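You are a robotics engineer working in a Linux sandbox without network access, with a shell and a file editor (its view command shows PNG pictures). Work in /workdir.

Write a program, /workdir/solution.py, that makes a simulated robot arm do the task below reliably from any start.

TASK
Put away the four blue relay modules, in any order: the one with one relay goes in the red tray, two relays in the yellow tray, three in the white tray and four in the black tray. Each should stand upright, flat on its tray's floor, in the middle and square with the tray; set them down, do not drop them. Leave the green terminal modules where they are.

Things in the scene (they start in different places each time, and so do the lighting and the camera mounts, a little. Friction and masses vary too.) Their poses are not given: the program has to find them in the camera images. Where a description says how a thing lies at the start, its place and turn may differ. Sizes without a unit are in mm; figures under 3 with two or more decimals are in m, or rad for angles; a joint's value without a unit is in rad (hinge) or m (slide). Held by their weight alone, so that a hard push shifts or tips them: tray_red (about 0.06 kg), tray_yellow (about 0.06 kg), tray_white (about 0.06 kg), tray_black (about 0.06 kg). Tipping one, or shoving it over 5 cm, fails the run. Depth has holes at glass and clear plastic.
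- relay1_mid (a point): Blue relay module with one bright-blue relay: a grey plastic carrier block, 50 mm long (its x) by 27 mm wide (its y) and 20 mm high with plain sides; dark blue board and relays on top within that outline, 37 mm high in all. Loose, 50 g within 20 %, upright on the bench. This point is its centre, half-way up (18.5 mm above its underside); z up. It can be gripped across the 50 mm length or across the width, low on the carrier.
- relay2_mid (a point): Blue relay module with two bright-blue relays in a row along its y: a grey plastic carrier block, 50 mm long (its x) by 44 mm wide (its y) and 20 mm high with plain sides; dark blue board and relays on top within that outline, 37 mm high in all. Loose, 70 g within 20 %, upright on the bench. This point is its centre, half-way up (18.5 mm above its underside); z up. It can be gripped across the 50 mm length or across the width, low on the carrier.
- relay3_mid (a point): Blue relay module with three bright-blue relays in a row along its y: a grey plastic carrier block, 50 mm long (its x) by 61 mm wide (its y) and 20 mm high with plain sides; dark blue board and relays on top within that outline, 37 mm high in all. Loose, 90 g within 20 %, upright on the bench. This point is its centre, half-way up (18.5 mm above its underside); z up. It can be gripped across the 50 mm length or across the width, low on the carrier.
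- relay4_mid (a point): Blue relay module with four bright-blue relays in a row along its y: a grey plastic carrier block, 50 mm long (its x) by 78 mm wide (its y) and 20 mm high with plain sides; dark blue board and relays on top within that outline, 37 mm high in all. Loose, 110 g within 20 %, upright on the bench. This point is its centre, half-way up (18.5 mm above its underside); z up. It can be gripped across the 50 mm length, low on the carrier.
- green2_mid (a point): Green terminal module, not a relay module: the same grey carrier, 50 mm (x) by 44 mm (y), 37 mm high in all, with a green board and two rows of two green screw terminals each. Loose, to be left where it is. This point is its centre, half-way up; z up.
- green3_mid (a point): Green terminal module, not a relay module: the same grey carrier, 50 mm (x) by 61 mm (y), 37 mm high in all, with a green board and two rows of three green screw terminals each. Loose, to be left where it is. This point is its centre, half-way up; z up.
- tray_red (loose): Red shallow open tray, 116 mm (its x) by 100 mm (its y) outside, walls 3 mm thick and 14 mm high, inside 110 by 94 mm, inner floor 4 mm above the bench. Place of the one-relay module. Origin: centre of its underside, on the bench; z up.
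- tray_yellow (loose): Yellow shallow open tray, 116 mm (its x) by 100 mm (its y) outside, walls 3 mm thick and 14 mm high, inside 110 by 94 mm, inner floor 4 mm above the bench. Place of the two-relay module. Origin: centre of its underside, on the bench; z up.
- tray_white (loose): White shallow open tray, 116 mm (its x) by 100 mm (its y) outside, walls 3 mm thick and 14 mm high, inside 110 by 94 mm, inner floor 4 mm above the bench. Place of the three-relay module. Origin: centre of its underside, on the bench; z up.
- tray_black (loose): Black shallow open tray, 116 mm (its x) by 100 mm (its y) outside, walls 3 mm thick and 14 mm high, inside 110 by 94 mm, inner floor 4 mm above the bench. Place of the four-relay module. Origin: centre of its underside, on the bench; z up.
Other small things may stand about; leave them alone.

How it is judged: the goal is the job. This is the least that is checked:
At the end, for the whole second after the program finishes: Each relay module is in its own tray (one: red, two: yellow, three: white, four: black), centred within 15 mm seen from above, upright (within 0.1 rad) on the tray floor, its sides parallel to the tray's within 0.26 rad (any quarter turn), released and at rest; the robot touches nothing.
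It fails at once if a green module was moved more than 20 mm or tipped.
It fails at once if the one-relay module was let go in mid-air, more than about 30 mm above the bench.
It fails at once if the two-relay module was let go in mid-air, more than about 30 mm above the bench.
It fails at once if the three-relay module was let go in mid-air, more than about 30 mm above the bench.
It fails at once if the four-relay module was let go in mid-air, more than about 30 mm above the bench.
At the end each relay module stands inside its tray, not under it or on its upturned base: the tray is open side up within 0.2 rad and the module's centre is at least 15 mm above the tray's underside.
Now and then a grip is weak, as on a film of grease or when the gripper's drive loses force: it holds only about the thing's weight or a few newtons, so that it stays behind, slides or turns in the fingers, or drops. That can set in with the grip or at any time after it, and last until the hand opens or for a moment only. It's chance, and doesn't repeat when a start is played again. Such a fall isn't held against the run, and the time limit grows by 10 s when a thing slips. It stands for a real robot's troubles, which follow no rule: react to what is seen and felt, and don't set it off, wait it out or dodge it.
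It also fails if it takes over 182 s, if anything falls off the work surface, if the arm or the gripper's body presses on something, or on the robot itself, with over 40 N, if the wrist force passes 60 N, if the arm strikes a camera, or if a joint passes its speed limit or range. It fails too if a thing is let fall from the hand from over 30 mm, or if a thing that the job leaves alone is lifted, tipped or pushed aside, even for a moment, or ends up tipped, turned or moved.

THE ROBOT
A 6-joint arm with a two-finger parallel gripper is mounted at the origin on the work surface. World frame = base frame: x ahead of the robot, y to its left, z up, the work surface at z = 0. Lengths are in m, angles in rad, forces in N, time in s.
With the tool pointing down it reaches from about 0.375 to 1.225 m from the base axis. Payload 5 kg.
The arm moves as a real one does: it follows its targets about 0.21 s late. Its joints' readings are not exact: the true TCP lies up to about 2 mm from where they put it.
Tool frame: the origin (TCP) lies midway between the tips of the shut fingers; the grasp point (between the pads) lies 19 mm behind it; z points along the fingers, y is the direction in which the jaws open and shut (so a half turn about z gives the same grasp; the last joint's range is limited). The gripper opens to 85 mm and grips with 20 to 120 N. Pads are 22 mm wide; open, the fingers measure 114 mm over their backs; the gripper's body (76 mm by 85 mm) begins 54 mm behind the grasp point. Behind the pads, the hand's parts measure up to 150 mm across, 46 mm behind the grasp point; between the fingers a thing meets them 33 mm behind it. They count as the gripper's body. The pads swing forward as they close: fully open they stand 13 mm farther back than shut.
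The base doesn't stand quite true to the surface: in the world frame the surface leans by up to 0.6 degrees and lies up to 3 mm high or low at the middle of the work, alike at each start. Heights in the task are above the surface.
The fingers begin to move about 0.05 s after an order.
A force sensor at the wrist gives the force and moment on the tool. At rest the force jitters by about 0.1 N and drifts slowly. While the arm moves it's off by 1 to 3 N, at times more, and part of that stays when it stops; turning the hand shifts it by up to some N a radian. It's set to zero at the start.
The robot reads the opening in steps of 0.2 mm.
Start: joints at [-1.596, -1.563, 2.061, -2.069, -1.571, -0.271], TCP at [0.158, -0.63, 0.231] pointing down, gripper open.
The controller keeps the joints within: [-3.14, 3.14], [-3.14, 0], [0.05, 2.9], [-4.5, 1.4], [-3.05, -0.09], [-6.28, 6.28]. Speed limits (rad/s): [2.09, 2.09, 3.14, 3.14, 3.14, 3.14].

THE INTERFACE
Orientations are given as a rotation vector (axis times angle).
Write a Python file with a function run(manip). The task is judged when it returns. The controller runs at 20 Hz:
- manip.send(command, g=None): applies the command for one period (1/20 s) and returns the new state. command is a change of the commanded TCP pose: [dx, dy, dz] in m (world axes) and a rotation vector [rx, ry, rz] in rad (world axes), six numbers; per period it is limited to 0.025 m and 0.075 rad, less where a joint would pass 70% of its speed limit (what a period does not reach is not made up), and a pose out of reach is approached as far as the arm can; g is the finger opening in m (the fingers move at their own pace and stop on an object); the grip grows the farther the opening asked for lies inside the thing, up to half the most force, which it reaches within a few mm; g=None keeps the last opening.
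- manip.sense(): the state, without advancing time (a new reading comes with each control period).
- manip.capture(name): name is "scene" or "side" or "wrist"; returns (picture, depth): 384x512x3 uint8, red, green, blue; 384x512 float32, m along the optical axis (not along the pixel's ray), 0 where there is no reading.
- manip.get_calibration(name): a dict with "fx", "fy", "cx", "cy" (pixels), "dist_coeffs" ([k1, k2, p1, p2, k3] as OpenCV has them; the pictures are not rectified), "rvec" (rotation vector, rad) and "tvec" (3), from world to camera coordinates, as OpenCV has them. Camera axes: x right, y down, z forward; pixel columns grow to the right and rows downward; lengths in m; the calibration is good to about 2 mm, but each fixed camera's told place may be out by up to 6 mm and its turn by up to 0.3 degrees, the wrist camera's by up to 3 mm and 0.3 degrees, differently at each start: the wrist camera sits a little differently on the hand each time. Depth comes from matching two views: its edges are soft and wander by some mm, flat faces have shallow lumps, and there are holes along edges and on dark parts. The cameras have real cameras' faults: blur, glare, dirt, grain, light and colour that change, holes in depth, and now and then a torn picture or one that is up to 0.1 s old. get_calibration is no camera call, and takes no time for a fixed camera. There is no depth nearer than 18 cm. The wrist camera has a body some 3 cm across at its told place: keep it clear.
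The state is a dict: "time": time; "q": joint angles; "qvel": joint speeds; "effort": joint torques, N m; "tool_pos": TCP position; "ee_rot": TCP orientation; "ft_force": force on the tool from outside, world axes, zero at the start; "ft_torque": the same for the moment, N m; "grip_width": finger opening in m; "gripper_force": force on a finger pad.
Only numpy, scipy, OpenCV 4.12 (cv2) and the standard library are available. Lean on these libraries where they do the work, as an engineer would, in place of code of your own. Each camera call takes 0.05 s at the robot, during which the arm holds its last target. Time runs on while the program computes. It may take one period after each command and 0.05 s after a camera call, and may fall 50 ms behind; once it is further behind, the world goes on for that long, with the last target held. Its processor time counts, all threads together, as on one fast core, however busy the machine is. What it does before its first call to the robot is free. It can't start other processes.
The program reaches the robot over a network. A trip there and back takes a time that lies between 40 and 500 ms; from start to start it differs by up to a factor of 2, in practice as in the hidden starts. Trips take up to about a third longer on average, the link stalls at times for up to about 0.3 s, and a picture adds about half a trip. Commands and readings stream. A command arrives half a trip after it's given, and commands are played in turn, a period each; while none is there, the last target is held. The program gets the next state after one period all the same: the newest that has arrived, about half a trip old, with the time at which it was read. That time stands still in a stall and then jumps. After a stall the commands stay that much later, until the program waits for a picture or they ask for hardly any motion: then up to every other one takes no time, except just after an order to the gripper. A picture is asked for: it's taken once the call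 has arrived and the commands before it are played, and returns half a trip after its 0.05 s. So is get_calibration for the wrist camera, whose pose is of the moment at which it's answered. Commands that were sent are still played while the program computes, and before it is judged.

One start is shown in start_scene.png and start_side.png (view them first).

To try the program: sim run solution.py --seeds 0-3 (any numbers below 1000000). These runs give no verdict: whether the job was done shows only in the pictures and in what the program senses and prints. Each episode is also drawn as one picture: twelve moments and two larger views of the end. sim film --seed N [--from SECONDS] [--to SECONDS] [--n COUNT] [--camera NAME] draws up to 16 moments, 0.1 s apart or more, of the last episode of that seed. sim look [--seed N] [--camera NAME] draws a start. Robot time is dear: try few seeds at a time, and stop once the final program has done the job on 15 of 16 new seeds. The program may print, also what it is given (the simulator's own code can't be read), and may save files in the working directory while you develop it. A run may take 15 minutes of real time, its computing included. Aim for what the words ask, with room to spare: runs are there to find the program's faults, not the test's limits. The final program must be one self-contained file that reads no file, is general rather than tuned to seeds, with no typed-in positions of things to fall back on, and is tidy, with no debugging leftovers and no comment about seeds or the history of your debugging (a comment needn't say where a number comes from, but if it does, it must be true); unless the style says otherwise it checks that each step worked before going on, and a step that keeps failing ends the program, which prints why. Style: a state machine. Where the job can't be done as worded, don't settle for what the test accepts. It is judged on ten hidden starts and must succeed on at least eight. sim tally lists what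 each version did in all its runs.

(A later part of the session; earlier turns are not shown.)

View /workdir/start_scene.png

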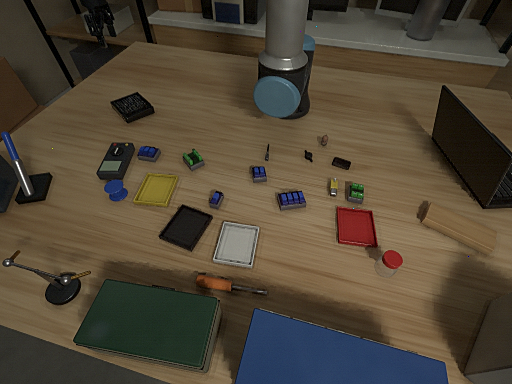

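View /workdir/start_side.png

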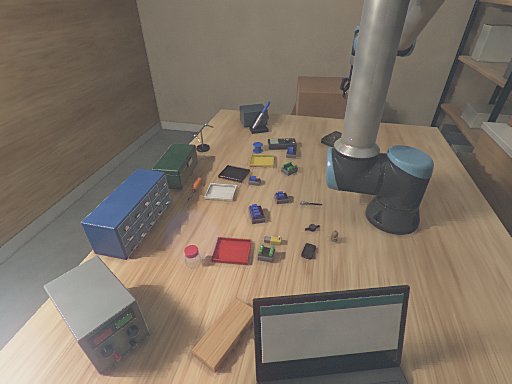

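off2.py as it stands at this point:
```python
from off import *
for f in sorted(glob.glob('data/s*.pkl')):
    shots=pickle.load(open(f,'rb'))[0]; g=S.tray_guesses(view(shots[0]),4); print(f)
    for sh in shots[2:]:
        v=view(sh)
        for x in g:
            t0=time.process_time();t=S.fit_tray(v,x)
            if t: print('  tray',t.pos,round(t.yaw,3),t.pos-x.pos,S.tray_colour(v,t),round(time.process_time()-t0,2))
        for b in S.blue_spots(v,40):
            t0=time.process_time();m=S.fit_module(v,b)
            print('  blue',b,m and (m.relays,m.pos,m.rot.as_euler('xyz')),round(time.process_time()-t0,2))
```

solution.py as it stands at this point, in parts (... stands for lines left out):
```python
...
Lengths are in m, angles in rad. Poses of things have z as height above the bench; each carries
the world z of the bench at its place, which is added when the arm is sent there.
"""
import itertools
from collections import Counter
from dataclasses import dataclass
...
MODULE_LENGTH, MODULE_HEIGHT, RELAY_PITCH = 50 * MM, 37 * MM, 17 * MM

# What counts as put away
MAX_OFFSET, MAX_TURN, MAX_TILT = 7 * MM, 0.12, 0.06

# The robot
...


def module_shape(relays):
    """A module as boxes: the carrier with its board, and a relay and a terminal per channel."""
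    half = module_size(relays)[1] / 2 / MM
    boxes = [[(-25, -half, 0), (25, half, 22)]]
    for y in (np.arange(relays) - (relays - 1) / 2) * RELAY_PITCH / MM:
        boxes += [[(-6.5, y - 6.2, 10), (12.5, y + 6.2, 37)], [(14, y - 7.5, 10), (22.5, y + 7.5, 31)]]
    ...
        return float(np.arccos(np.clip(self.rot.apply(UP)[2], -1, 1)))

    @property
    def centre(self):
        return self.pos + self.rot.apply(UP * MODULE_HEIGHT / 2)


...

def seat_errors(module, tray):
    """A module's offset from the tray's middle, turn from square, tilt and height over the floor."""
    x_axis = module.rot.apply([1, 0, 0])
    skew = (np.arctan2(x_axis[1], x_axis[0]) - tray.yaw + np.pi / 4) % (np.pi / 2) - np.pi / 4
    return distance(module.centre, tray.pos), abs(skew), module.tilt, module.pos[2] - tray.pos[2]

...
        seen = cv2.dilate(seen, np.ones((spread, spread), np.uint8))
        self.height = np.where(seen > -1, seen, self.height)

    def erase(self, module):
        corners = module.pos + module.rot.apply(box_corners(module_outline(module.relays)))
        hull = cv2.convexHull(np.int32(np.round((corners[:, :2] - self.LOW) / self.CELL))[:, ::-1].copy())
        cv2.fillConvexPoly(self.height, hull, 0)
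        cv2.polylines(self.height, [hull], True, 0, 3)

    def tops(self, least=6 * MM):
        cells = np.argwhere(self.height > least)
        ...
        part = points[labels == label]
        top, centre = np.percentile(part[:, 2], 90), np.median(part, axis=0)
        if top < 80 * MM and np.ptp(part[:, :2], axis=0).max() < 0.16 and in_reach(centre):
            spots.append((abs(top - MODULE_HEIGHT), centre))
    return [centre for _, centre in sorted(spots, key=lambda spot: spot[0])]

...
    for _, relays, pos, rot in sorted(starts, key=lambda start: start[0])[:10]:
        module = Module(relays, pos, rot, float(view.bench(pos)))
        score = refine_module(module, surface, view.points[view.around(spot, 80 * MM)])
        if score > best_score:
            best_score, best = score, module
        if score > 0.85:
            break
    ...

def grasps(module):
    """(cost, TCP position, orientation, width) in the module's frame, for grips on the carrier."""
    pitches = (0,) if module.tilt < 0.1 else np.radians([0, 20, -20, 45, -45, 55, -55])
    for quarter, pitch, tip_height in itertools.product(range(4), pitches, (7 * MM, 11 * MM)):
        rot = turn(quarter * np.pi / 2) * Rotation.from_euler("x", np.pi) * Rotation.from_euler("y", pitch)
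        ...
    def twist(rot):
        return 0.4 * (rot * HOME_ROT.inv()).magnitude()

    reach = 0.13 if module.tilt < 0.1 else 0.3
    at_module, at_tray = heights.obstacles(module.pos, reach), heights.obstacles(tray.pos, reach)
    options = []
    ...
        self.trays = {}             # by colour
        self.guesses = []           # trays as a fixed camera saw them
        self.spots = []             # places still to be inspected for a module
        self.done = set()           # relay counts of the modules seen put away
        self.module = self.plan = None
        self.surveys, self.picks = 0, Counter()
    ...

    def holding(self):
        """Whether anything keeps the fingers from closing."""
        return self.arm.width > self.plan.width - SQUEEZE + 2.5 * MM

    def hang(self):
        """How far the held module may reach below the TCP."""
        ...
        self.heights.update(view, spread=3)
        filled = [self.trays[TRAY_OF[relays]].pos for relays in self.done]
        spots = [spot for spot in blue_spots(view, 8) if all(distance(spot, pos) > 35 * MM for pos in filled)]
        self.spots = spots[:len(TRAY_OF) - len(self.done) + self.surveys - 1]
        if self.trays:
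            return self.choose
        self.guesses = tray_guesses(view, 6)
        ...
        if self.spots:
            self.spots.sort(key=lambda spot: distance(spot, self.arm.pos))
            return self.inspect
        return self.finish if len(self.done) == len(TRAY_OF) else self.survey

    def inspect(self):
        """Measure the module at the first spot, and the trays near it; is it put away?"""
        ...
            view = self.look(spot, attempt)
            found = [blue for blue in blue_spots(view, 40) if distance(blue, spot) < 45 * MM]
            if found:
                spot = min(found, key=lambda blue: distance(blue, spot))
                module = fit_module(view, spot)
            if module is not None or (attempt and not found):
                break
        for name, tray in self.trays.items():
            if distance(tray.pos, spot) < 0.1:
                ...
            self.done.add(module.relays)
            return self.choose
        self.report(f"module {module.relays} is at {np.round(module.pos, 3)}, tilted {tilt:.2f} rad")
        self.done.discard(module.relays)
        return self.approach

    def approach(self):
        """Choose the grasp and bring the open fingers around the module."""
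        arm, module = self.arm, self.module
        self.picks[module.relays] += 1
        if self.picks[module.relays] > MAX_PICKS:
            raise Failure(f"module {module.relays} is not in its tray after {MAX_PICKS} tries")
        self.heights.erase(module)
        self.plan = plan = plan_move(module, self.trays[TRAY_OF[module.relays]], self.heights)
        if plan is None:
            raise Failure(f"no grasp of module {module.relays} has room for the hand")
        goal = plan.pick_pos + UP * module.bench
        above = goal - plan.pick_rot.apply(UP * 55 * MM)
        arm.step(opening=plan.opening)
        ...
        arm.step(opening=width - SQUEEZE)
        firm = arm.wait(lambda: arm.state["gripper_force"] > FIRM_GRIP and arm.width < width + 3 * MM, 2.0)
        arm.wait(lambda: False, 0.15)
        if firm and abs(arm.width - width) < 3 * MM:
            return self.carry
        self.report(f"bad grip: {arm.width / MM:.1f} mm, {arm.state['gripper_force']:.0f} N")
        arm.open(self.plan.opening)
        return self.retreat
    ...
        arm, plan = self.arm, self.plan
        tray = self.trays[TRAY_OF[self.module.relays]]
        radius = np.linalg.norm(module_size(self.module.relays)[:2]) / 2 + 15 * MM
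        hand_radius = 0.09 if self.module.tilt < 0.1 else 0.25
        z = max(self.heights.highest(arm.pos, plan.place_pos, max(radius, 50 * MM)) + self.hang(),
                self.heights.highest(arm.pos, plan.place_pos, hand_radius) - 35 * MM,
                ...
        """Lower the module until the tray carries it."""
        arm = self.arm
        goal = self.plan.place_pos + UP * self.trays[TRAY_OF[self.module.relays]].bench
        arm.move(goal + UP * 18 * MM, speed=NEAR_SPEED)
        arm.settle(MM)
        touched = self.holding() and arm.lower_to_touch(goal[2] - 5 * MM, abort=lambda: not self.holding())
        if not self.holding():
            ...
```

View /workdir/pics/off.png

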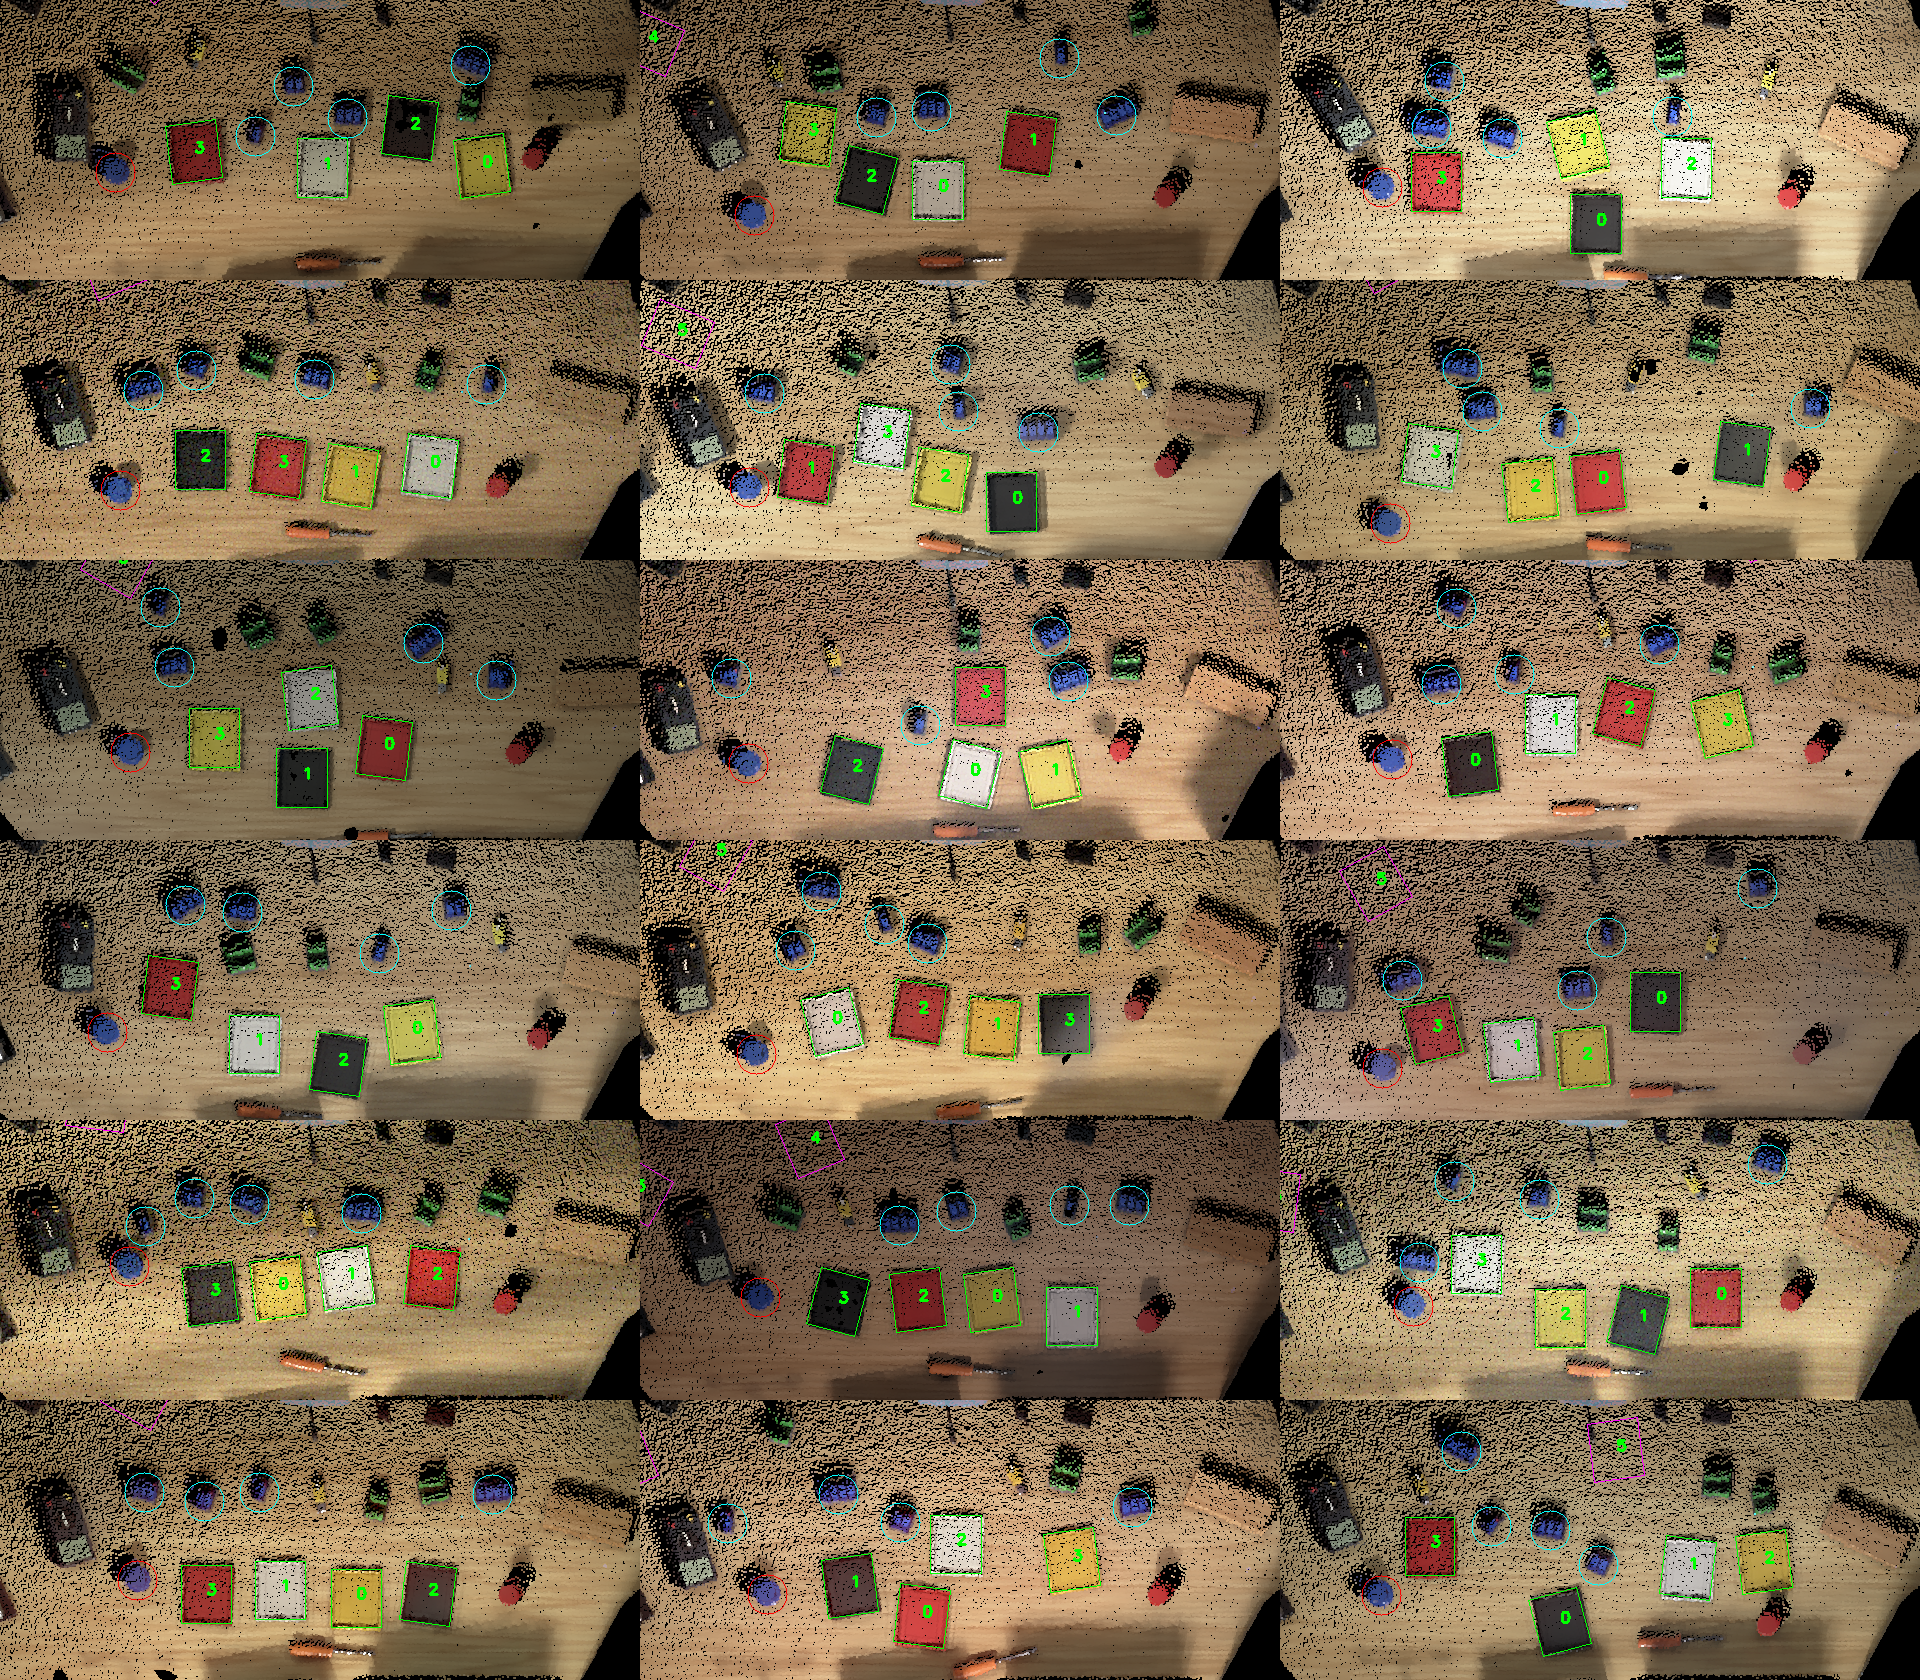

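```bash
cd /workdir; python3 - <<'E'
s=open('solution.py').read()
def rep(a,b):
    global s
    assert s.count(a)==1,a
    s=s.replace(a,b)
rep('''    """A module as boxes: the carrier with its board, and a relay and a terminal per channel."""''','''    """A module as boxes: carrier, board, pin header, and a relay and a terminal per channel."""''')
rep('''boxes = [[(-25, -half, 0), (25, half, 22)]]''','''boxes = [[(-25, -half, 0), (25, half, 20)], [(-24, 1 - half, 10), (24, half - 1, 22)],
             [(-20.5, -half / 2, 10), (-18, half / 2, 28)]]''')
rep('''spots.append((abs(top - MODULE_HEIGHT), centre))''','''spots.append((abs(centre[2] - 0.8 * MODULE_HEIGHT), centre))''')
rep('''        if score > best_score:
''','''        blue_height = module.rot.inv().apply(points[blob & blue] - module.pos)[:, 2]
        score -= np.mean(blue_height < 12 * MM)         # the carrier is grey
        if score > best_score:
''')
rep("7 * MM, 0.12, 0.06","7 * MM, 0.12, 0.08")
rep('''    def erase(self, module):
''','''    def without(self, module):
        """A copy of the map with the module taken away."""
        rest = copy.deepcopy(self)
''')
rep('''        cv2.fillConvexPoly(self.height, hull, 0)
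        cv2.polylines(self.height, [hull], True, 0, 3)
''','''        cv2.fillConvexPoly(rest.height, hull, 0)
        cv2.polylines(rest.height, [hull], True, 0, 3)
        return rest
''')
rep("import itertools","import copy\nimport itertools")
rep('''        self.heights.erase(module)
        self.plan = plan = plan_move(module, self.trays[TRAY_OF[module.relays]], self.heights)
        if plan is None:
            raise Failure(f"no grasp of module {module.relays} has room for the hand")
''','''        self.plan = plan = plan_move(module, self.trays[TRAY_OF[module.relays]], self.heights.without(module))
        if plan is None:
            self.report(f"no grasp of module {module.relays} has room for the hand")
            self.later.insert(0, module.centre)
            return self.choose
''')
rep('''        if firm and abs(arm.width - width) < 3 * MM:
''','''        if firm and abs(arm.width - width) < 3 * MM:
            self.heights = self.heights.without(self.module)
''')
rep('''        self.done = set() ''','''        self.later = []             # the same, but unlikely or put off
        self.done = set() ''')
rep('''        self.spots = spots[:len(TRAY_OF) - len(self.done) + self.surveys - 1]
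''','''        missing = len(TRAY_OF) - len(self.done)
        self.spots, self.later = spots[:missing], spots[missing:missing + 2]
''')
rep('''        return self.finish if len(self.done) == len(TRAY_OF) else self.survey
''','''        if len(self.done) == len(TRAY_OF):
            return self.finish
        if self.later:
            self.spots = [self.later.pop(0)]
            return self.inspect
        return self.survey
''')
rep('''            if found:
                spot = min(found, key=lambda blue: distance(blue, spot))
                module = fit_module(view, spot)
''','''            if found:
                aim, spot = spot, min(found, key=lambda blue: distance(blue, spot))
                if distance(aim, spot) < 30 * MM:           # else it may not be wholly in view
                    module = fit_module(view, spot)
''')
rep('''        return self.arm.width > self.plan.width - SQUEEZE + 2.5 * MM
''','''        return self.arm.width > self.plan.width - SQUEEZE + 2.5 * MM or self.arm.state["gripper_force"] > 3
''')
rep('''        arm.move(goal + UP * 18 * MM, speed=NEAR_SPEED)
''','''        if abs(arm.width - self.plan.width) < 3 * MM:       # still by the carrier, so it hangs no lower than this
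            arm.move(goal + UP * 20 * MM, speed=NEAR_SPEED)
''')
rep('''    pitches = (0,) if module.tilt < 0.1 else''','''    pitches = (0,) if module.upright else''')
rep("0.13 if module.tilt < 0.1 else","0.13 if module.upright else")
rep("0.09 if self.module.tilt < 0.1 else","0.09 if self.module.upright else")
rep('''    @property
    def centre(self):''','''    @property
    def upright(self):
        return self.tilt < MAX_TILT

    @property
    def yaw(self):
        x_axis = self.rot.apply([1, 0, 0])
        return float(np.arctan2(x_axis[1], x_axis[0]))

    @property
    def centre(self):''')
rep('''    x_axis = module.rot.apply([1, 0, 0])
    skew = (np.arctan2(x_axis[1], x_axis[0]) - tray.yaw''','''    skew = (module.yaw - tray.yaw''')
rep('''        self.done.discard(module.relays)
''','''        self.done.discard(module.relays)
        if module.upright:          # it stands flat, so the fitted tilt is only noise
            module.pos, module.rot = module.centre - UP * MODULE_HEIGHT / 2, turn(module.yaw)
''')
open('solution.py','w').write(s)
E
python3 off2.py | grep blue | cut -c1-130
cat > tail.py <<'E'

import pickle as _pk
_run = run
class _Rec:
    def __init__(s,m): s.m=m; s.log=[]; s.shots=[]; s.cal={}; s.last=m.sense()
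    def sense(s): return s.m.sense()
    def send(s,c,g=None):
        s.last=s.m.send(c,g); s.log.append((np.array(c),g,s.last)); return s.last
    def get_calibration(s,n):
        s.cal[n]=s.m.get_calibration(n); return s.cal[n]
    def capture(s,n):
        r=s.m.capture(n); s.shots.append((n,*r,s.last)); return r
_plan=plan_move
def plan_move(module,tray,heights):
    p=_plan(module,tray,heights)
    if p: print('     plan w %.0f open %.0f clear %.1f %.1f'%(p.width*1e3,p.opening*1e3,1e3*clearance(p.pick_pos,p.pick_rot,p.opening,heights.obstacles(module.pos,.13)),1e3*clearance(p.place_pos,p.place_rot,p.width+RELEASE_GAP,heights.obstacles(tray.pos,.13))),np.round(p.pick_pos,3),np.round((p.pick_rot*HOME_ROT.inv()).as_rotvec(),2),np.round((p.place_rot*HOME_ROT.inv()).as_rotvec(),2))
    return p
def run(m):
    r=_Rec(m)
    try: _run(r)
    finally:
        n='data/r%d.pkl'%abs(int(r.cal['scene']['tvec'][0]*1e6)); print(n)
        _pk.dump((r.cal,r.shots,r.log),open(n,'wb'))
E
cat solution.py tail.py > dev.py; sim run dev.py --seeds 0
```

```text
  blue [ 0.387 -0.285  0.029] (1, array([ 0.379, -0.285,  0.   ]), array([-0.005,  0.016, -0.345])) 0.02
  blue [ 0.419 -0.121  0.031] (2, array([ 0.411, -0.115,  0.   ]), array([ 0.015,  0.009, -0.066])) 0.03
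  blue [ 0.541 -0.356  0.031] (4, array([ 0.539, -0.357,  0.   ]), array([-0.003,  0.004, -0.159])) 0.02
  blue [ 0.552 -0.365  0.031] (4, array([ 0.539, -0.356,  0.   ]), array([-0.002,  0.019, -0.157])) 0.02
  blue [ 0.634 -0.367  0.04 ] None 0.12
  blue [ 0.42  -0.107  0.029] (2, array([ 0.412, -0.115,  0.   ]), array([-0.019,  0.025, -0.078])) 0.06
  blue [ 0.388 -0.281  0.029] (1, array([ 0.38 , -0.283,  0.   ]), array([-0.01 ,  0.015, -0.355])) 0.02
  blue [ 0.545 -0.325  0.024] (1, array([ 0.543, -0.331,  0.   ]), array([-0.021,  0.012, -0.179])) 0.02
  blue [0.347 0.346 0.03 ] (3, array([0.34 , 0.346, 0.   ]), array([ 0.001,  0.009, -0.323])) 0.03
  blue [ 0.417 -0.112  0.031] (2, array([ 0.412, -0.113, -0.   ]), array([-0.004,  0.004, -0.087])) 0.02
  blue [ 0.463 -0.232  0.031] (2, array([ 0.457, -0.23 ,  0.   ]), array([ 0.003,  0.011, -0.346])) 0.03
  blue [ 0.448 -0.121  0.031] (1, array([ 0.44 , -0.116,  0.   ]), array([ 0.009,  0.011, -0.336])) 0.02
  blue [ 0.446 -0.346  0.031] (3, array([ 0.439, -0.35 , -0.   ]), array([-0.004,  0.005, -0.269])) 0.03
  blue [ 0.474 -0.228  0.03 ] (1, array([ 0.447, -0.227,  0.022]), array([1.519, 0.021, 1.045])) 0.21
  blue [ 0.46  -0.122  0.029] None 0.07
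  blue [ 0.62 -0.36  0.04] None 0.13
  blue [ 0.45  -0.112  0.03 ] (1, array([ 0.44 , -0.114, -0.   ]), array([-0.036,  0.022, -0.312])) 0.02
  blue [ 0.449 -0.333  0.03 ] (3, array([ 0.439, -0.347, -0.   ]), array([ 0.014,  0.031, -0.289])) 0.03
  blue [0.453 0.324 0.031] (2, array([0.446, 0.331, 0.   ]), array([0.022, 0.001, 0.075])) 0.02
  blue [ 0.465 -0.224  0.031] (2, array([ 0.457, -0.228,  0.   ]), array([-0.003,  0.024, -0.328])) 0.02
  blue [0.45  0.351 0.032] (4, array([ 0.445,  0.349, -0.   ]), array([0.   , 0.006, 0.108])) 0.03
  blue [ 0.445 -0.112  0.031] (1, array([ 0.44 , -0.113,  0.   ]), array([ 0.008,  0.004, -0.313])) 0.03
  blue [ 0.446 -0.236  0.031] (4, array([ 0.44 , -0.236,  0.   ]), array([-0.005,  0.007,  0.128])) 0.03
  blue [ 0.505 -0.113  0.032] (2, array([ 0.5  , -0.108,  0.   ]), array([ 0.006,  0.012, -0.393])) 0.04
  blue [ 0.495 -0.447  0.022] (1, array([ 0.502, -0.451, -0.002]), array([ 0.339,  0.053, -0.04 ])) 0.11
  blue [ 0.517 -0.452  0.029] (1, array([ 0.489, -0.462,  0.029]), array([ 1.751, -0.198,  1.501])) 0.22
  blue [ 0.504 -0.121  0.031] (1, array([ 0.496, -0.115, -0.   ]), array([-0.023,  0.008, -0.39 ])) 0.04
  blue [ 0.647 -0.376  0.04 ] None 0.19
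  blue [ 0.507 -0.106  0.03 ] (2, array([ 0.499, -0.106,  0.   ]), array([-0.004,  0.017, -0.391])) 0.02
  blue [ 0.449 -0.23   0.031] (4, array([ 0.44 , -0.236,  0.   ]), array([-0.   ,  0.016,  0.153])) 0.03
  blue [0.476 0.333 0.024] (1, array([0.473, 0.339, 0.   ]), array([0.023, 0.005, 0.195])) 0.02
  blue [0.472 0.357 0.031] (3, array([0.469, 0.356, 0.   ]), array([0.001, 0.015, 0.191])) 0.03
  blue [ 0.503 -0.109  0.032] (2, array([ 0.499, -0.107,  0.   ]), array([-0.005,  0.012, -0.365])) 0.04
  blue [ 0.365 -0.272  0.031] (4, array([ 0.357, -0.271,  0.   ]), array([-0.005,  0.003, -0.465])) 0.02
  blue [ 0.517 -0.21   0.031] (1, array([ 0.513, -0.206,  0.   ]), array([ 0.003,  0.004, -0.652])) 0.02
  blue [ 0.522 -0.096  0.032] (3, array([ 0.518, -0.09 ,  0.   ]), array([-0.003,  0.01 , -0.192])) 0.03
  blue [ 0.52  -0.209  0.03 ] (1, array([ 0.512, -0.207,  0.   ]), array([-0.01 ,  0.001, -0.647])) 0.02
  blue [ 0.597 -0.001  0.031] (2, array([0.589, 0.009, 0.   ]), array([-0.004, -0.008, -0.43 ])) 0.02
  blue [ 0.653 -0.425  0.04 ] None 0.2
  blue [ 0.519 -0.207  0.03 ] (1, array([ 0.512, -0.206,  0.   ]), array([ 0.   ,  0.006, -0.656])) 0.03
  blue [ 0.383 -0.259  0.03 ] None 0.21
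  blue [0.596 0.006 0.03 ] (2, array([0.588, 0.008, 0.   ]), array([ 0.021,  0.018, -0.399])) 0.04
  blue [ 0.526 -0.089  0.031] (3, array([ 0.518, -0.09 ,  0.   ]), array([ 0.002,  0.021, -0.19 ])) 0.04
  blue [0.597 0.013 0.031] (2, array([0.589, 0.008, 0.   ]), array([-0.011,  0.006, -0.457])) 0.04
  blue [ 0.51  -0.063  0.022] None 0.11
  blue [0.589 0.002 0.033] (2, array([0.588, 0.008, 0.   ]), array([ 0.008,  0.012, -0.458])) 0.07
  blue [ 0.52  -0.092  0.033] (3, array([ 0.517, -0.091,  0.   ]), array([-0.003, -0.002, -0.191])) 0.04
seed 0: ran (90.25 s, 0.67 s of it while the program computed)
  peaks (forces smoothed over 0.04 s; joint_speed as a share of its limit): {'wrist_N': 54.25, 'joint_speed': 0.37}
  printed:
      15.1 s  module 3 is at [0.339 0.35  0.   ], tilted 0.01 rad
         plan w 50 open 74 clear 14.9 7.2 [0.339 0.35  0.004] [ 0.    0.   -0.29] [ 0.   -0.   -0.05]
      30.5 s  touched down -0.1 mm from the expected height
      33.5 s  module 3 stands in the white tray: 1.0 mm off the middle, 0.000 rad off square, tilted 0.012 rad
      35.8 s  module 2 is at [ 0.413 -0.114  0.   ], tilted 0.00 rad
         plan w 50 open 74 clear 18.9 8.3 [ 0.413 -0.114  0.008] [ 0.   -0.   -0.13] [0.   0.   0.03]
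      46.9 s  touched down +0.6 mm from the expected height
      49.7 s  module 2 stands in the yellow tray: 1.6 mm off the middle, 0.040 rad off square, tilted 0.003 rad
      52.2 s  module 4 is at [ 0.541 -0.354  0.   ], tilted 0.00 rad
         plan w 50 open 74 clear 8.0 7.0 [ 0.54  -0.354  0.004] [-0.   -0.   -0.14] [ 0.   -0.   -0.21]
      65.4 s  touched down +0.5 mm from the expected height
      68.2 s  module 4 stands in the black tray: 2.2 mm off the middle, 0.008 rad off square, tilted 0.004 rad
      71.3 s  module 1 is at [ 0.381 -0.282  0.   ], tilted 0.02 rad
         plan w 50 open 74 clear 15.0 7.6 [ 0.381 -0.282  0.004] [-0.    0.   -0.36] [ 0.   -0.   -0.01]
      85.3 s  touched down +0.6 mm from the expected height
      88.3 s  module 1 stands in the red tray: 2.1 mm off the middle, 0.061 rad off square, tilted 0.015 rad
      88.3 s  all four modules are put away
    data/r94461.pkl
seed 0 drawn, picture: /workdir/pics/film_24_0.png
1 run
```

View /workdir/pics/film_24_0.png

```bash
cd /workdir; cat > lg.py <<'E'
import pickle,sys,numpy as np
np.set_printoptions(precision=1,suppress=True,linewidth=200)
cal,shots,log=pickle.load(open(sys.argv[1],'rb'))
z=log[0][2]['tool_pos'][2]
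for c,g,s in log:
    z+=c[2]
    if any(float(a)<=s['time']<=float(b) for a,b in zip(sys.argv[2::2],sys.argv[3::2])): print('%.2f'%s['time'],'cz %.1f'%(z*1e3),s['tool_pos']*1e3,s['ft_force'],'w %.1f f %.1f'%(s['grip_width']*1e3,s['gripper_force']),g or '')
E
python3 lg.py data/r94461.pkl 17.5 20.5 29.5 31.6 46 47.8 64.7 66
```

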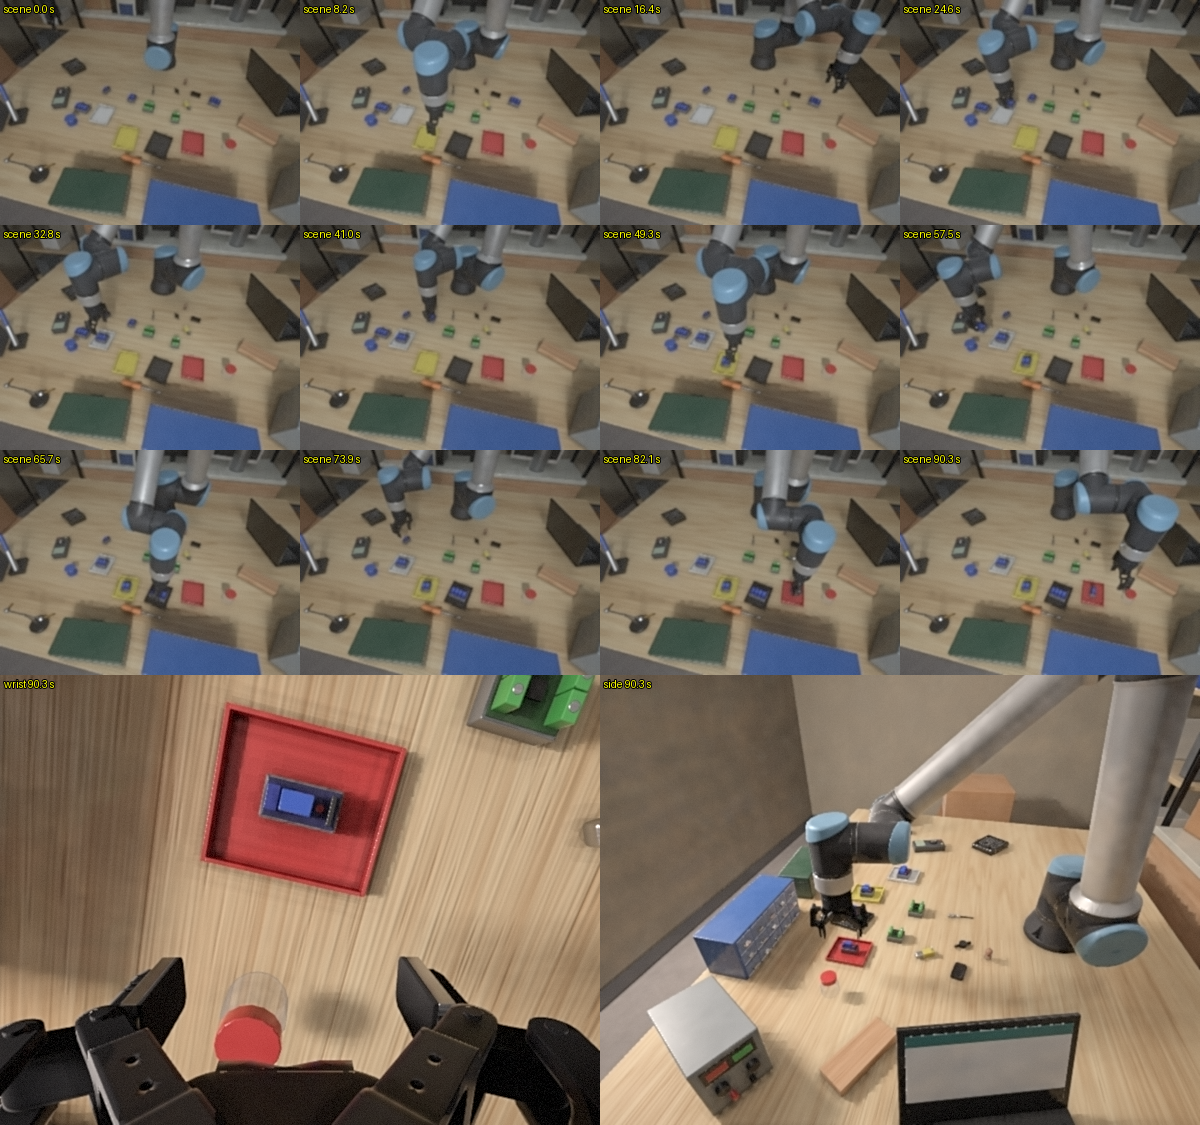

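```text
17.52 cz 64.1 [339.1 349.7  65.7] [ 4.  -1.9 -0.5] w 74.1 f 0.0 
17.57 cz 63.7 [339.1 349.7  65.1] [ 3.9 -1.7 -0.8] w 74.1 f 0.0 
17.62 cz 62.4 [339.1 349.7  64.7] [ 4.  -2.  -0.4] w 74.1 f 0.0 
17.68 cz 60.4 [339.1 349.7  64.4] [ 3.9 -2.1 -0.4] w 74.1 f 0.0 
17.73 cz 57.7 [339.1 349.7  64.3] [ 3.7 -1.9 -0.4] w 74.1 f 0.0 
17.77 cz 54.3 [339.1 349.7  64.2] [ 3.7 -2.1 -0.3] w 74.1 f 0.0 
17.82 cz 50.3 [339.1 349.7  64.2] [ 3.8 -2.1 -0.1] w 74.1 f 0.0 
17.85 cz 46.0 [339.1 349.7  64.1] [ 3.8 -1.8 -0.5] w 74.1 f 0.0 
17.90 cz 41.4 [339.1 349.8  64. ] [ 3.9 -1.8  0.1] w 74.1 f 0.0 
17.98 cz 36.6 [339.2 349.8  63.2] [ 3.9 -1.7  0.3] w 74.1 f 0.0 
18.02 cz 31.8 [339.2 349.8  62.5] [ 3.7 -1.9  0. ] w 74.1 f 0.0 
18.02 cz 27.2 [339.2 349.8  62.3] [ 4.2 -2.   0.4] w 74.1 f 0.0 
18.07 cz 22.8 [339.2 349.8  60.9] [ 4.3 -1.6  0.6] w 74.1 f 0.0 
18.13 cz 18.9 [339.2 349.8  58.6] [ 3.8 -1.9  0.4] w 74.1 f 0.0 
18.18 cz 15.5 [339.3 349.8  56. ] [ 3.9 -2.4 -0. ] w 74.1 f 0.0 
18.27 cz 12.8 [339.3 349.8  50.4] [ 4.1 -2.  -0. ] w 74.1 f 0.0 
18.32 cz 10.7 [339.3 349.8  46.5] [ 4.2 -2.1  0.3] w 74.1 f 0.0 
18.37 cz 9.5 [339.3 349.8  42.3] [ 4.  -2.2  0.8] w 74.1 f 0.0 
18.38 cz 9.1 [339.3 349.8  41.5] [ 4.3 -1.6  0.8] w 74.1 f 0.0 
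18.38 cz 9.1 [339.3 349.8  41.5] [ 4.3 -1.6  0.8] w 74.1 f 0.0 
18.49 cz 9.1 [339.3 349.8  31.2] [ 4.1 -1.9  0. ] w 74.1 f 0.0 
18.54 cz 9.1 [339.3 349.8  27. ] [ 3.9 -1.8  0.3] w 74.1 f 0.0 
18.62 cz 9.1 [339.2 349.8  21.3] [ 3.8 -1.6 -0.4] w 74.1 f 0.0 
18.67 cz 9.1 [339.1 349.7  18.4] [ 3.8 -2.  -0.7] w 74.1 f 0.0 
18.72 cz 9.1 [339.1 349.7  16.1] [ 4.  -1.9 -0.1] w 74.1 f 0.0 
18.76 cz 9.1 [339.1 349.7  14.5] [ 4.  -1.8  0. ] w 74.1 f 0.0 
18.81 cz 9.1 [339.1 349.7  12.8] [ 4.4 -1.5  0. ] w 74.1 f 0.0 
18.86 cz 9.1 [339.1 349.7  11.5] [ 4.2 -1.6 -0.2] w 74.1 f 0.0 
18.92 cz 9.1 [339.1 349.7  10.5] [ 4.3 -1.9 -0.2] w 74.1 f 0.0 
18.97 cz 9.1 [339.1 349.7  10. ] [ 4.  -1.8 -0.2] w 74.1 f 0.0 
19.01 cz 9.1 [339.1 349.7   9.7] [ 4.1 -2.1 -0.4] w 74.1 f 0.0 0.034
19.06 cz 9.1 [339.1 349.7   9.5] [ 4.1 -2.2  0.2] w 74.1 f 0.0 
19.09 cz 9.1 [339.1 349.7   9.4] [ 4.2 -2.3 -0.2] w 74.1 f 0.0 
19.14 cz 9.1 [339.1 349.7   9.2] [ 4.  -2.2 -0.1] w 74.1 f 0.0 
19.19 cz 9.1 [339.1 349.7   9.2] [ 4.2 -2.  -0. ] w 74.1 f 0.0 
19.24 cz 9.1 [339.1 349.7   9.1] [ 4.  -1.9  0.1] w 74.1 f 0.0 
19.31 cz 9.1 [339.1 349.7   9.1] [ 4.3 -2.  -0.1] w 73.5 f 0.0 
19.36 cz 9.1 [339.1 349.7   9.1] [ 4.  -2.  -0.4] w 67.1 f 0.0 
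19.41 cz 9.1 [339.1 349.7   9.1] [ 4.2 -1.9  0.1] w 59.9 f 0.0 
19.45 cz 9.1 [339.1 349.7   9.1] [ 4.1 -2.   0.1] w 53.7 f 0.0 
19.50 cz 9.1 [339.5 349.9   9.4] [ 1.6 -2.5 17.2] w 48.6 f 59.3 
19.57 cz 9.1 [339.6 350.    9.5] [ 2.1 -3.3 13. ] w 48.6 f 59.9 
19.62 cz 9.1 [339.6 350.    9.5] [ 2.1 -3.  12.9] w 48.6 f 59.8 
19.67 cz 9.1 [339.6 350.    9.5] [ 1.8 -2.9 12.7] w 48.6 f 59.9 
19.71 cz 9.4 [339.6 350.    9.5] [ 1.9 -3.  13. ] w 48.6 f 59.9 
19.76 cz 10.5 [339.6 350.    9.5] [ 2.1 -3.  12.5] w 48.6 f 59.9 
19.81 cz 12.3 [339.6 350.    9.5] [ 2.4 -3.  12.8] w 48.6 f 59.9 
19.86 cz 14.7 [339.6 350.    9.5] [ 2.2 -3.  13.1] w 48.6 f 59.9 
19.92 cz 17.7 [339.6 350.    9.5] [ 2.1 -3.1 12.8] w 48.6 f 59.9 
19.96 cz 21.2 [339.6 350.    9.5] [ 2.1 -3.  13. ] w 48.6 f 59.9 
20.00 cz 25.2 [339.6 350.    9.5] [ 2.7 -2.6 11.5] w 48.6 f 59.8 
20.04 cz 29.5 [339.6 350.    9.6] [ 4.7 -1.1  6.1] w 48.4 f 60.6 
20.08 cz 34.1 [339.5 349.9   9.6] [ 4.3 -1.7 -0.5] w 48.4 f 61.6 
20.13 cz 38.9 [339.2 349.8   9.9] [ 4.1 -2.  -1.1] w 48.4 f 61.7 
20.18 cz 43.7 [339.1 349.7  10.6] [ 4.2 -1.9 -1.2] w 48.4 f 61.7 
20.23 cz 48.4 [339.  349.7  11.6] [ 3.8 -1.9 -1.4] w 48.4 f 61.7 
20.27 cz 53.0 [339.  349.7  13.3] [ 4.2 -2.4 -1.4] w 48.4 f 61.7 
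20.37 cz 57.4 [339.  349.7  17.9] [ 3.9 -2.4 -0.9] w 48.4 f 61.7 
20.42 cz 61.3 [339.  349.7  21.1] [ 4.3 -1.8 -1.3] w 48.4 f 61.7 
20.47 cz 64.9 [339.1 349.7  24.7] [ 4.  -2.2 -1.2] w 48.4 f 61.7 
20.49 cz 67.9 [339.1 349.7  26.7] [ 3.7 -2.  -1.4] w 48.4 f 61.7 
29.51 cz 11.0 [ 555.3 -233.7   14.3] [ 2.2 -0.5 -0.9] w 48.4 f 61.7 
29.56 cz 10.8 [ 555.3 -233.7   14. ] [ 2.3 -0.6 -1. ] w 48.4 f 61.7 
29.62 cz 10.5 [ 555.3 -233.7   13.7] [ 2.1 -0.6 -1. ] w 48.4 f 61.7 
29.67 cz 10.2 [ 555.3 -233.7   13.4] [ 2.5 -0.8 -1.1] w 48.4 f 61.7 
29.72 cz 9.9 [ 555.3 -233.7   13.1] [ 2.4 -0.8 -0.9] w 48.4 f 61.7 
29.76 cz 9.6 [ 555.3 -233.7   12.9] [ 2.5 -0.4 -0.6] w 48.4 f 61.7 
29.79 cz 9.4 [ 555.3 -233.7   12.7] [ 2.3 -0.4 -1. ] w 48.4 f 61.7 
29.84 cz 9.2 [ 555.3 -233.7   12.3] [ 2.5 -0.9 -0.8] w 48.4 f 61.7 
29.92 cz 8.8 [ 555.3 -233.7   11.8] [ 2.4 -0.4 -0.8] w 48.4 f 61.7 
29.97 cz 8.3 [ 555.3 -233.7   11.5] [ 2.6 -0.3 -0.7] w 48.4 f 61.7 
30.02 cz 8.0 [ 555.3 -233.7   11.2] [ 2.4 -0.6 -0.9] w 48.4 f 61.7 
30.07 cz 7.7 [ 555.3 -233.7   10.9] [ 2.5 -0.9 -0.8] w 48.4 f 61.7 
30.12 cz 7.4 [ 555.3 -233.7   10.6] [ 2.5 -0.8 -0.8] w 48.4 f 61.7 
30.15 cz 7.1 [ 555.3 -233.7   10.4] [ 2.3 -0.9 -0.6] w 48.4 f 61.7 
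30.15 cz 6.9 [ 555.3 -233.7   10.4] [ 2.3 -0.9 -0.6] w 48.4 f 61.7 
30.15 cz 6.9 [ 555.3 -233.7   10.4] [ 2.3 -0.9 -0.6] w 48.4 f 61.7 
30.15 cz 6.9 [ 555.3 -233.7   10.4] [ 2.3 -0.9 -0.6] w 48.4 f 61.7 
30.38 cz 6.9 [ 555.8 -234.1    9.7] [-1.6  2.8 21.3] w 48.4 f 64.2 
30.42 cz 7.6 [ 556.  -234.3    9.7] [-2.7  3.5 27.2] w 48.4 f 64.9 
30.47 cz 9.0 [ 556.2 -234.4    9.6] [-3.8  4.5 33.4] w 48.4 f 65.6 
30.52 cz 9.7 [ 556.5 -234.6    9.6] [-4.9  5.  38.5] w 48.4 f 66.1 
30.57 cz 9.7 [ 556.6 -234.7    9.5] [-5.8  5.4 42.8] w 48.4 f 66.6 
30.62 cz 9.7 [ 556.8 -234.9    9.5] [-6.8  6.2 47.6] w 48.4 f 67.2 
30.67 cz 9.7 [ 556.9 -235.     9.4] [-7.3  6.9 51.5] w 48.4 f 67.6 
30.72 cz 9.7 [ 557.  -235.1    9.4] [-7.9  7.6 54. ] w 48.4 f 67.9 
30.73 cz 9.7 [ 557.1 -235.1    9.4] [-7.6  7.2 53.7] w 48.4 f 67.8 0.064
30.77 cz 9.7 [ 557.1 -235.1    9.5] [-5.7  6.2 48.5] w 48.4 f 67.2 
30.88 cz 9.7 [ 556.9 -235.     9.7] [ 5.3 -2.8 13. ] w 48.4 f 63.2 
30.92 cz 9.7 [ 556.6 -234.7    9.8] [ 4.5 -2.5  9.7] w 48.4 f 62.9 
30.97 cz 9.7 [ 556.2 -234.5    9.8] [ 3.8 -1.9  6.6] w 48.4 f 62.5 
31.00 cz 9.7 [ 556.1 -234.3    9.8] [ 3.4 -1.9  5.5] w 48.4 f 62.4 
31.03 cz 9.7 [ 555.9 -234.2    9.8] [ 3.1 -1.7  4.3] w 48.4 f 62.3 
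31.10 cz 9.7 [ 555.6 -233.9    9.7] [ 2.2 -0.6  0.5] w 54.2 f 0.0 
31.15 cz 9.7 [ 555.4 -233.8    9.6] [ 2.4 -0.8  0.2] w 61.4 f 0.0 
31.20 cz 9.7 [ 555.4 -233.8    9.7] [ 2.5 -0.7  0.2] w 63.9 f 0.0 
31.25 cz 11.2 [ 555.4 -233.8    9.7] [ 2.7 -0.8 -0.2] w 64.1 f 0.0 
31.32 cz 15.6 [ 555.4 -233.8    9.7] [ 2.5 -0.7  0.2] w 64.1 f 0.0 
31.37 cz 22.2 [ 555.4 -233.8    9.7] [ 2.5 -0.8  0.2] w 64.1 f 0.0 
31.42 cz 30.4 [ 555.4 -233.8    9.7] [ 2.7 -0.8  0.2] w 64.1 f 0.0 
31.46 cz 39.1 [ 555.4 -233.8    9.7] [ 2.4 -0.7  0.1] w 64.1 f 0.0 
31.51 cz 47.2 [ 555.4 -233.8    9.7] [ 2.5 -0.6  0.2] w 64.1 f 0.0 
31.57 cz 53.9 [ 555.4 -233.8    9.7] [ 2.6 -0.9  0.2] w 64.1 f 0.0 
46.01 cz 16.6 [663.4 -67.1  19.9] [ 1.7 -0.2 -0.5] w 48.0 f 61.5 
46.04 cz 16.4 [663.4 -67.1  19.7] [ 1.9 -0.5 -0.6] w 48.0 f 61.5 
46.09 cz 16.2 [663.4 -67.1  19.5] [ 1.7 -0.6 -0.3] w 48.0 f 61.5 
46.14 cz 16.0 [663.4 -67.1  19.1] [ 1.6 -0.2 -0.4] w 48.0 f 61.5 
46.19 cz 15.6 [663.4 -67.1  18.8] [ 1.6 -0.6 -0.5] w 48.0 f 61.5 
46.19 cz 15.3 [663.4 -67.1  18.8] [ 1.6 -0.6 -0.5] w 48.0 f 61.5 
46.23 cz 15.3 [663.4 -67.1  18.4] [ 1.5 -0.3 -0.4] w 48.0 f 61.5 
46.32 cz 15.0 [663.4 -67.1  17.8] [ 1.7 -0.7 -0.6] w 48.0 f 61.5 
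46.38 cz 14.4 [663.4 -67.1  17.3] [ 1.6 -0.6 -0.6] w 48.0 f 61.5 
46.43 cz 13.8 [663.4 -67.1  17. ] [ 1.8 -0.2 -0.7] w 48.0 f 61.5 
46.51 cz 13.5 [663.4 -67.1  16.6] [ 1.7 -0.4 -0.8] w 48.0 f 61.5 
46.54 cz 13.1 [663.4 -67.1  16.4] [ 1.4 -0.1 -0.6] w 48.0 f 61.5 
46.58 cz 12.9 [663.4 -67.1  16.2] [ 1.9 -0.3 -0.4] w 48.0 f 61.5 
46.62 cz 12.7 [663.4 -67.1  16. ] [ 1.8 -0.9 -0.7] w 48.0 f 61.5 
46.69 cz 12.5 [663.4 -67.1  15.5] [ 1.7 -0.3 -0.3] w 48.0 f 61.5 
46.72 cz 12.0 [663.4 -67.1  15.4] [-0.2 -0.1  5.4] w 48.0 f 62.2 
46.73 cz 12.9 [663.5 -67.1  15.3] [-0.5 -0.1  8. ] w 48.0 f 62.4 
46.78 cz 14.5 [663.8 -67.2  15.2] [-2.   1.  15.1] w 48.0 f 63.1 
46.89 cz 15.4 [664.4 -67.4  15. ] [-5.3  1.8 29.4] w 48.0 f 64.6 
46.92 cz 15.4 [664.6 -67.5  15. ] [-6.1  2.1 32.5] w 48.0 f 65.0 
46.98 cz 15.4 [664.8 -67.6  14.9] [-7.1  2.6 36.5] w 48.0 f 65.5 
47.03 cz 15.4 [665.  -67.6  14.9] [-8.3  2.9 41.9] w 48.0 f 66.0 
47.10 cz 15.4 [665.2 -67.7  14.8] [-8.9  3.1 45. ] w 48.0 f 66.3 
47.15 cz 15.4 [665.2 -67.7  14.9] [-4.6  1.7 35.2] w 48.0 f 65.3 0.064
47.17 cz 15.4 [665.2 -67.7  15. ] [ 0.6  0.2 25.1] w 48.0 f 64.2 
47.23 cz 15.4 [665.  -67.7  15.2] [ 4.6 -1.4 10.7] w 48.0 f 62.7 
47.30 cz 15.4 [664.4 -67.4  15.3] [ 3.  -0.7  5.5] w 48.0 f 62.1 
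47.35 cz 15.4 [664.1 -67.3  15.3] [ 2.5 -0.9  3.1] w 48.0 f 61.9 
47.40 cz 15.4 [663.9 -67.2  15.3] [ 2.3 -0.4  2.3] w 48.0 f 61.8 
47.44 cz 15.4 [663.7 -67.2  15.3] [ 1.8 -0.3 -0.3] w 50.5 f 1.4 
47.49 cz 15.4 [663.5 -67.1  15.3] [ 1.7 -0.6 -0.2] w 57.5 f 0.0 
47.56 cz 15.4 [663.5 -67.1  15.3] [ 1.7 -0.5 -0. ] w 63.9 f 0.0 
47.60 cz 16.9 [663.5 -67.1  15.3] [ 1.8 -0.4  0. ] w 64.1 f 0.0 
47.62 cz 21.2 [663.5 -67.1  15.3] [ 1.8 -0.4 -0.1] w 64.1 f 0.0 
47.67 cz 27.9 [663.5 -67.1  15.3] [ 1.9 -0.6  0. ] w 64.1 f 0.0 
47.76 cz 36.0 [663.5 -67.1  15.3] [ 1.9 -0.5  0.1] w 64.1 f 0.0 
47.80 cz 44.7 [663.5 -67.1  15.3] [ 1.6 -0.4  0.2] w 64.1 f 0.0 
64.70 cz 12.5 [666.4  90.1  15.6] [ 3.8 -1.5 -0.7] w 48.4 f 61.8 
64.76 cz 12.1 [666.4  90.1  15.1] [ 3.7 -1.3 -0.7] w 48.4 f 61.8 
64.81 cz 11.6 [666.4  90.1  14.8] [ 3.8 -1.4 -0.8] w 48.4 f 61.8 
64.85 cz 11.3 [666.4  90.1  14.5] [ 3.7 -1.4 -0.8] w 48.4 f 61.8 
64.90 cz 11.0 [666.4  90.1  14.3] [ 3.6 -1.4 -0.8] w 48.4 f 61.8 
64.92 cz 10.8 [666.4  90.1  14.2] [ 3.6 -1.6 -0.6] w 48.4 f 61.8 
64.96 cz 10.7 [666.4  90.1  14. ] [ 3.5 -1.5 -0.6] w 48.4 f 61.8 
65.02 cz 10.5 [666.4  90.1  13.7] [ 3.5 -1.4 -0.8] w 48.4 f 61.8 
65.07 cz 10.2 [666.4  90.1  13.3] [ 3.6 -1.7 -0.8] w 48.4 f 61.8 
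65.13 cz 9.8 [666.4  90.1  12.9] [ 3.5 -1.6 -0.7] w 48.4 f 61.8 
65.21 cz 9.4 [666.4  90.1  12.3] [ 3.4 -1.4 -0.9] w 48.4 f 61.8 
65.26 cz 8.8 [666.6  90.1  12.1] [ 0.8 -1.4 10.2] w 48.4 f 63.0 
65.29 cz 9.6 [666.8  90.   12.1] [ 0.4 -1.3 13. ] w 48.4 f 63.3 
65.34 cz 11.3 [667.  90.  12.] [-1.4 -1.2 18.7] w 48.4 f 63.9 
65.40 cz 12.1 [667.3  90.   12. ] [-2.6 -1.  24.4] w 48.4 f 64.6 
65.46 cz 12.1 [667.5  90.   11.9] [-4.1 -0.9 30.8] w 48.4 f 65.3 
65.51 cz 12.1 [667.8  89.9  11.8] [-5.5 -1.  36.8] w 48.4 f 66.0 
65.53 cz 12.1 [667.9  89.9  11.8] [-6.5 -0.7 40.3] w 48.4 f 66.4 
65.57 cz 12.1 [668.1  89.9  11.8] [-7.8 -0.8 45. ] w 48.4 f 66.9 
65.57 cz 12.1 [668.1  89.9  11.8] [-7.8 -0.8 45. ] w 48.4 f 66.9 0.064
65.57 cz 12.1 [668.1  89.9  11.8] [-7.8 -0.8 45. ] w 48.4 f 66.9 
65.73 cz 12.1 [668.1  89.9  12.1] [ 6.4 -1.4 10.8] w 48.4 f 63.1 
65.78 cz 12.1 [667.7  89.9  12.1] [ 5.7 -1.7  7.6] w 48.4 f 62.7 
65.87 cz 12.1 [667.2  90.   12.1] [ 4.6 -1.7  3.9] w 48.4 f 62.3 
65.92 cz 12.1 [667.   90.   12.2] [ 4.5 -1.7  2.6] w 48.4 f 62.2 
65.97 cz 12.1 [666.8  90.   12.2] [ 4.1 -1.6  2. ] w 48.4 f 62.1
```

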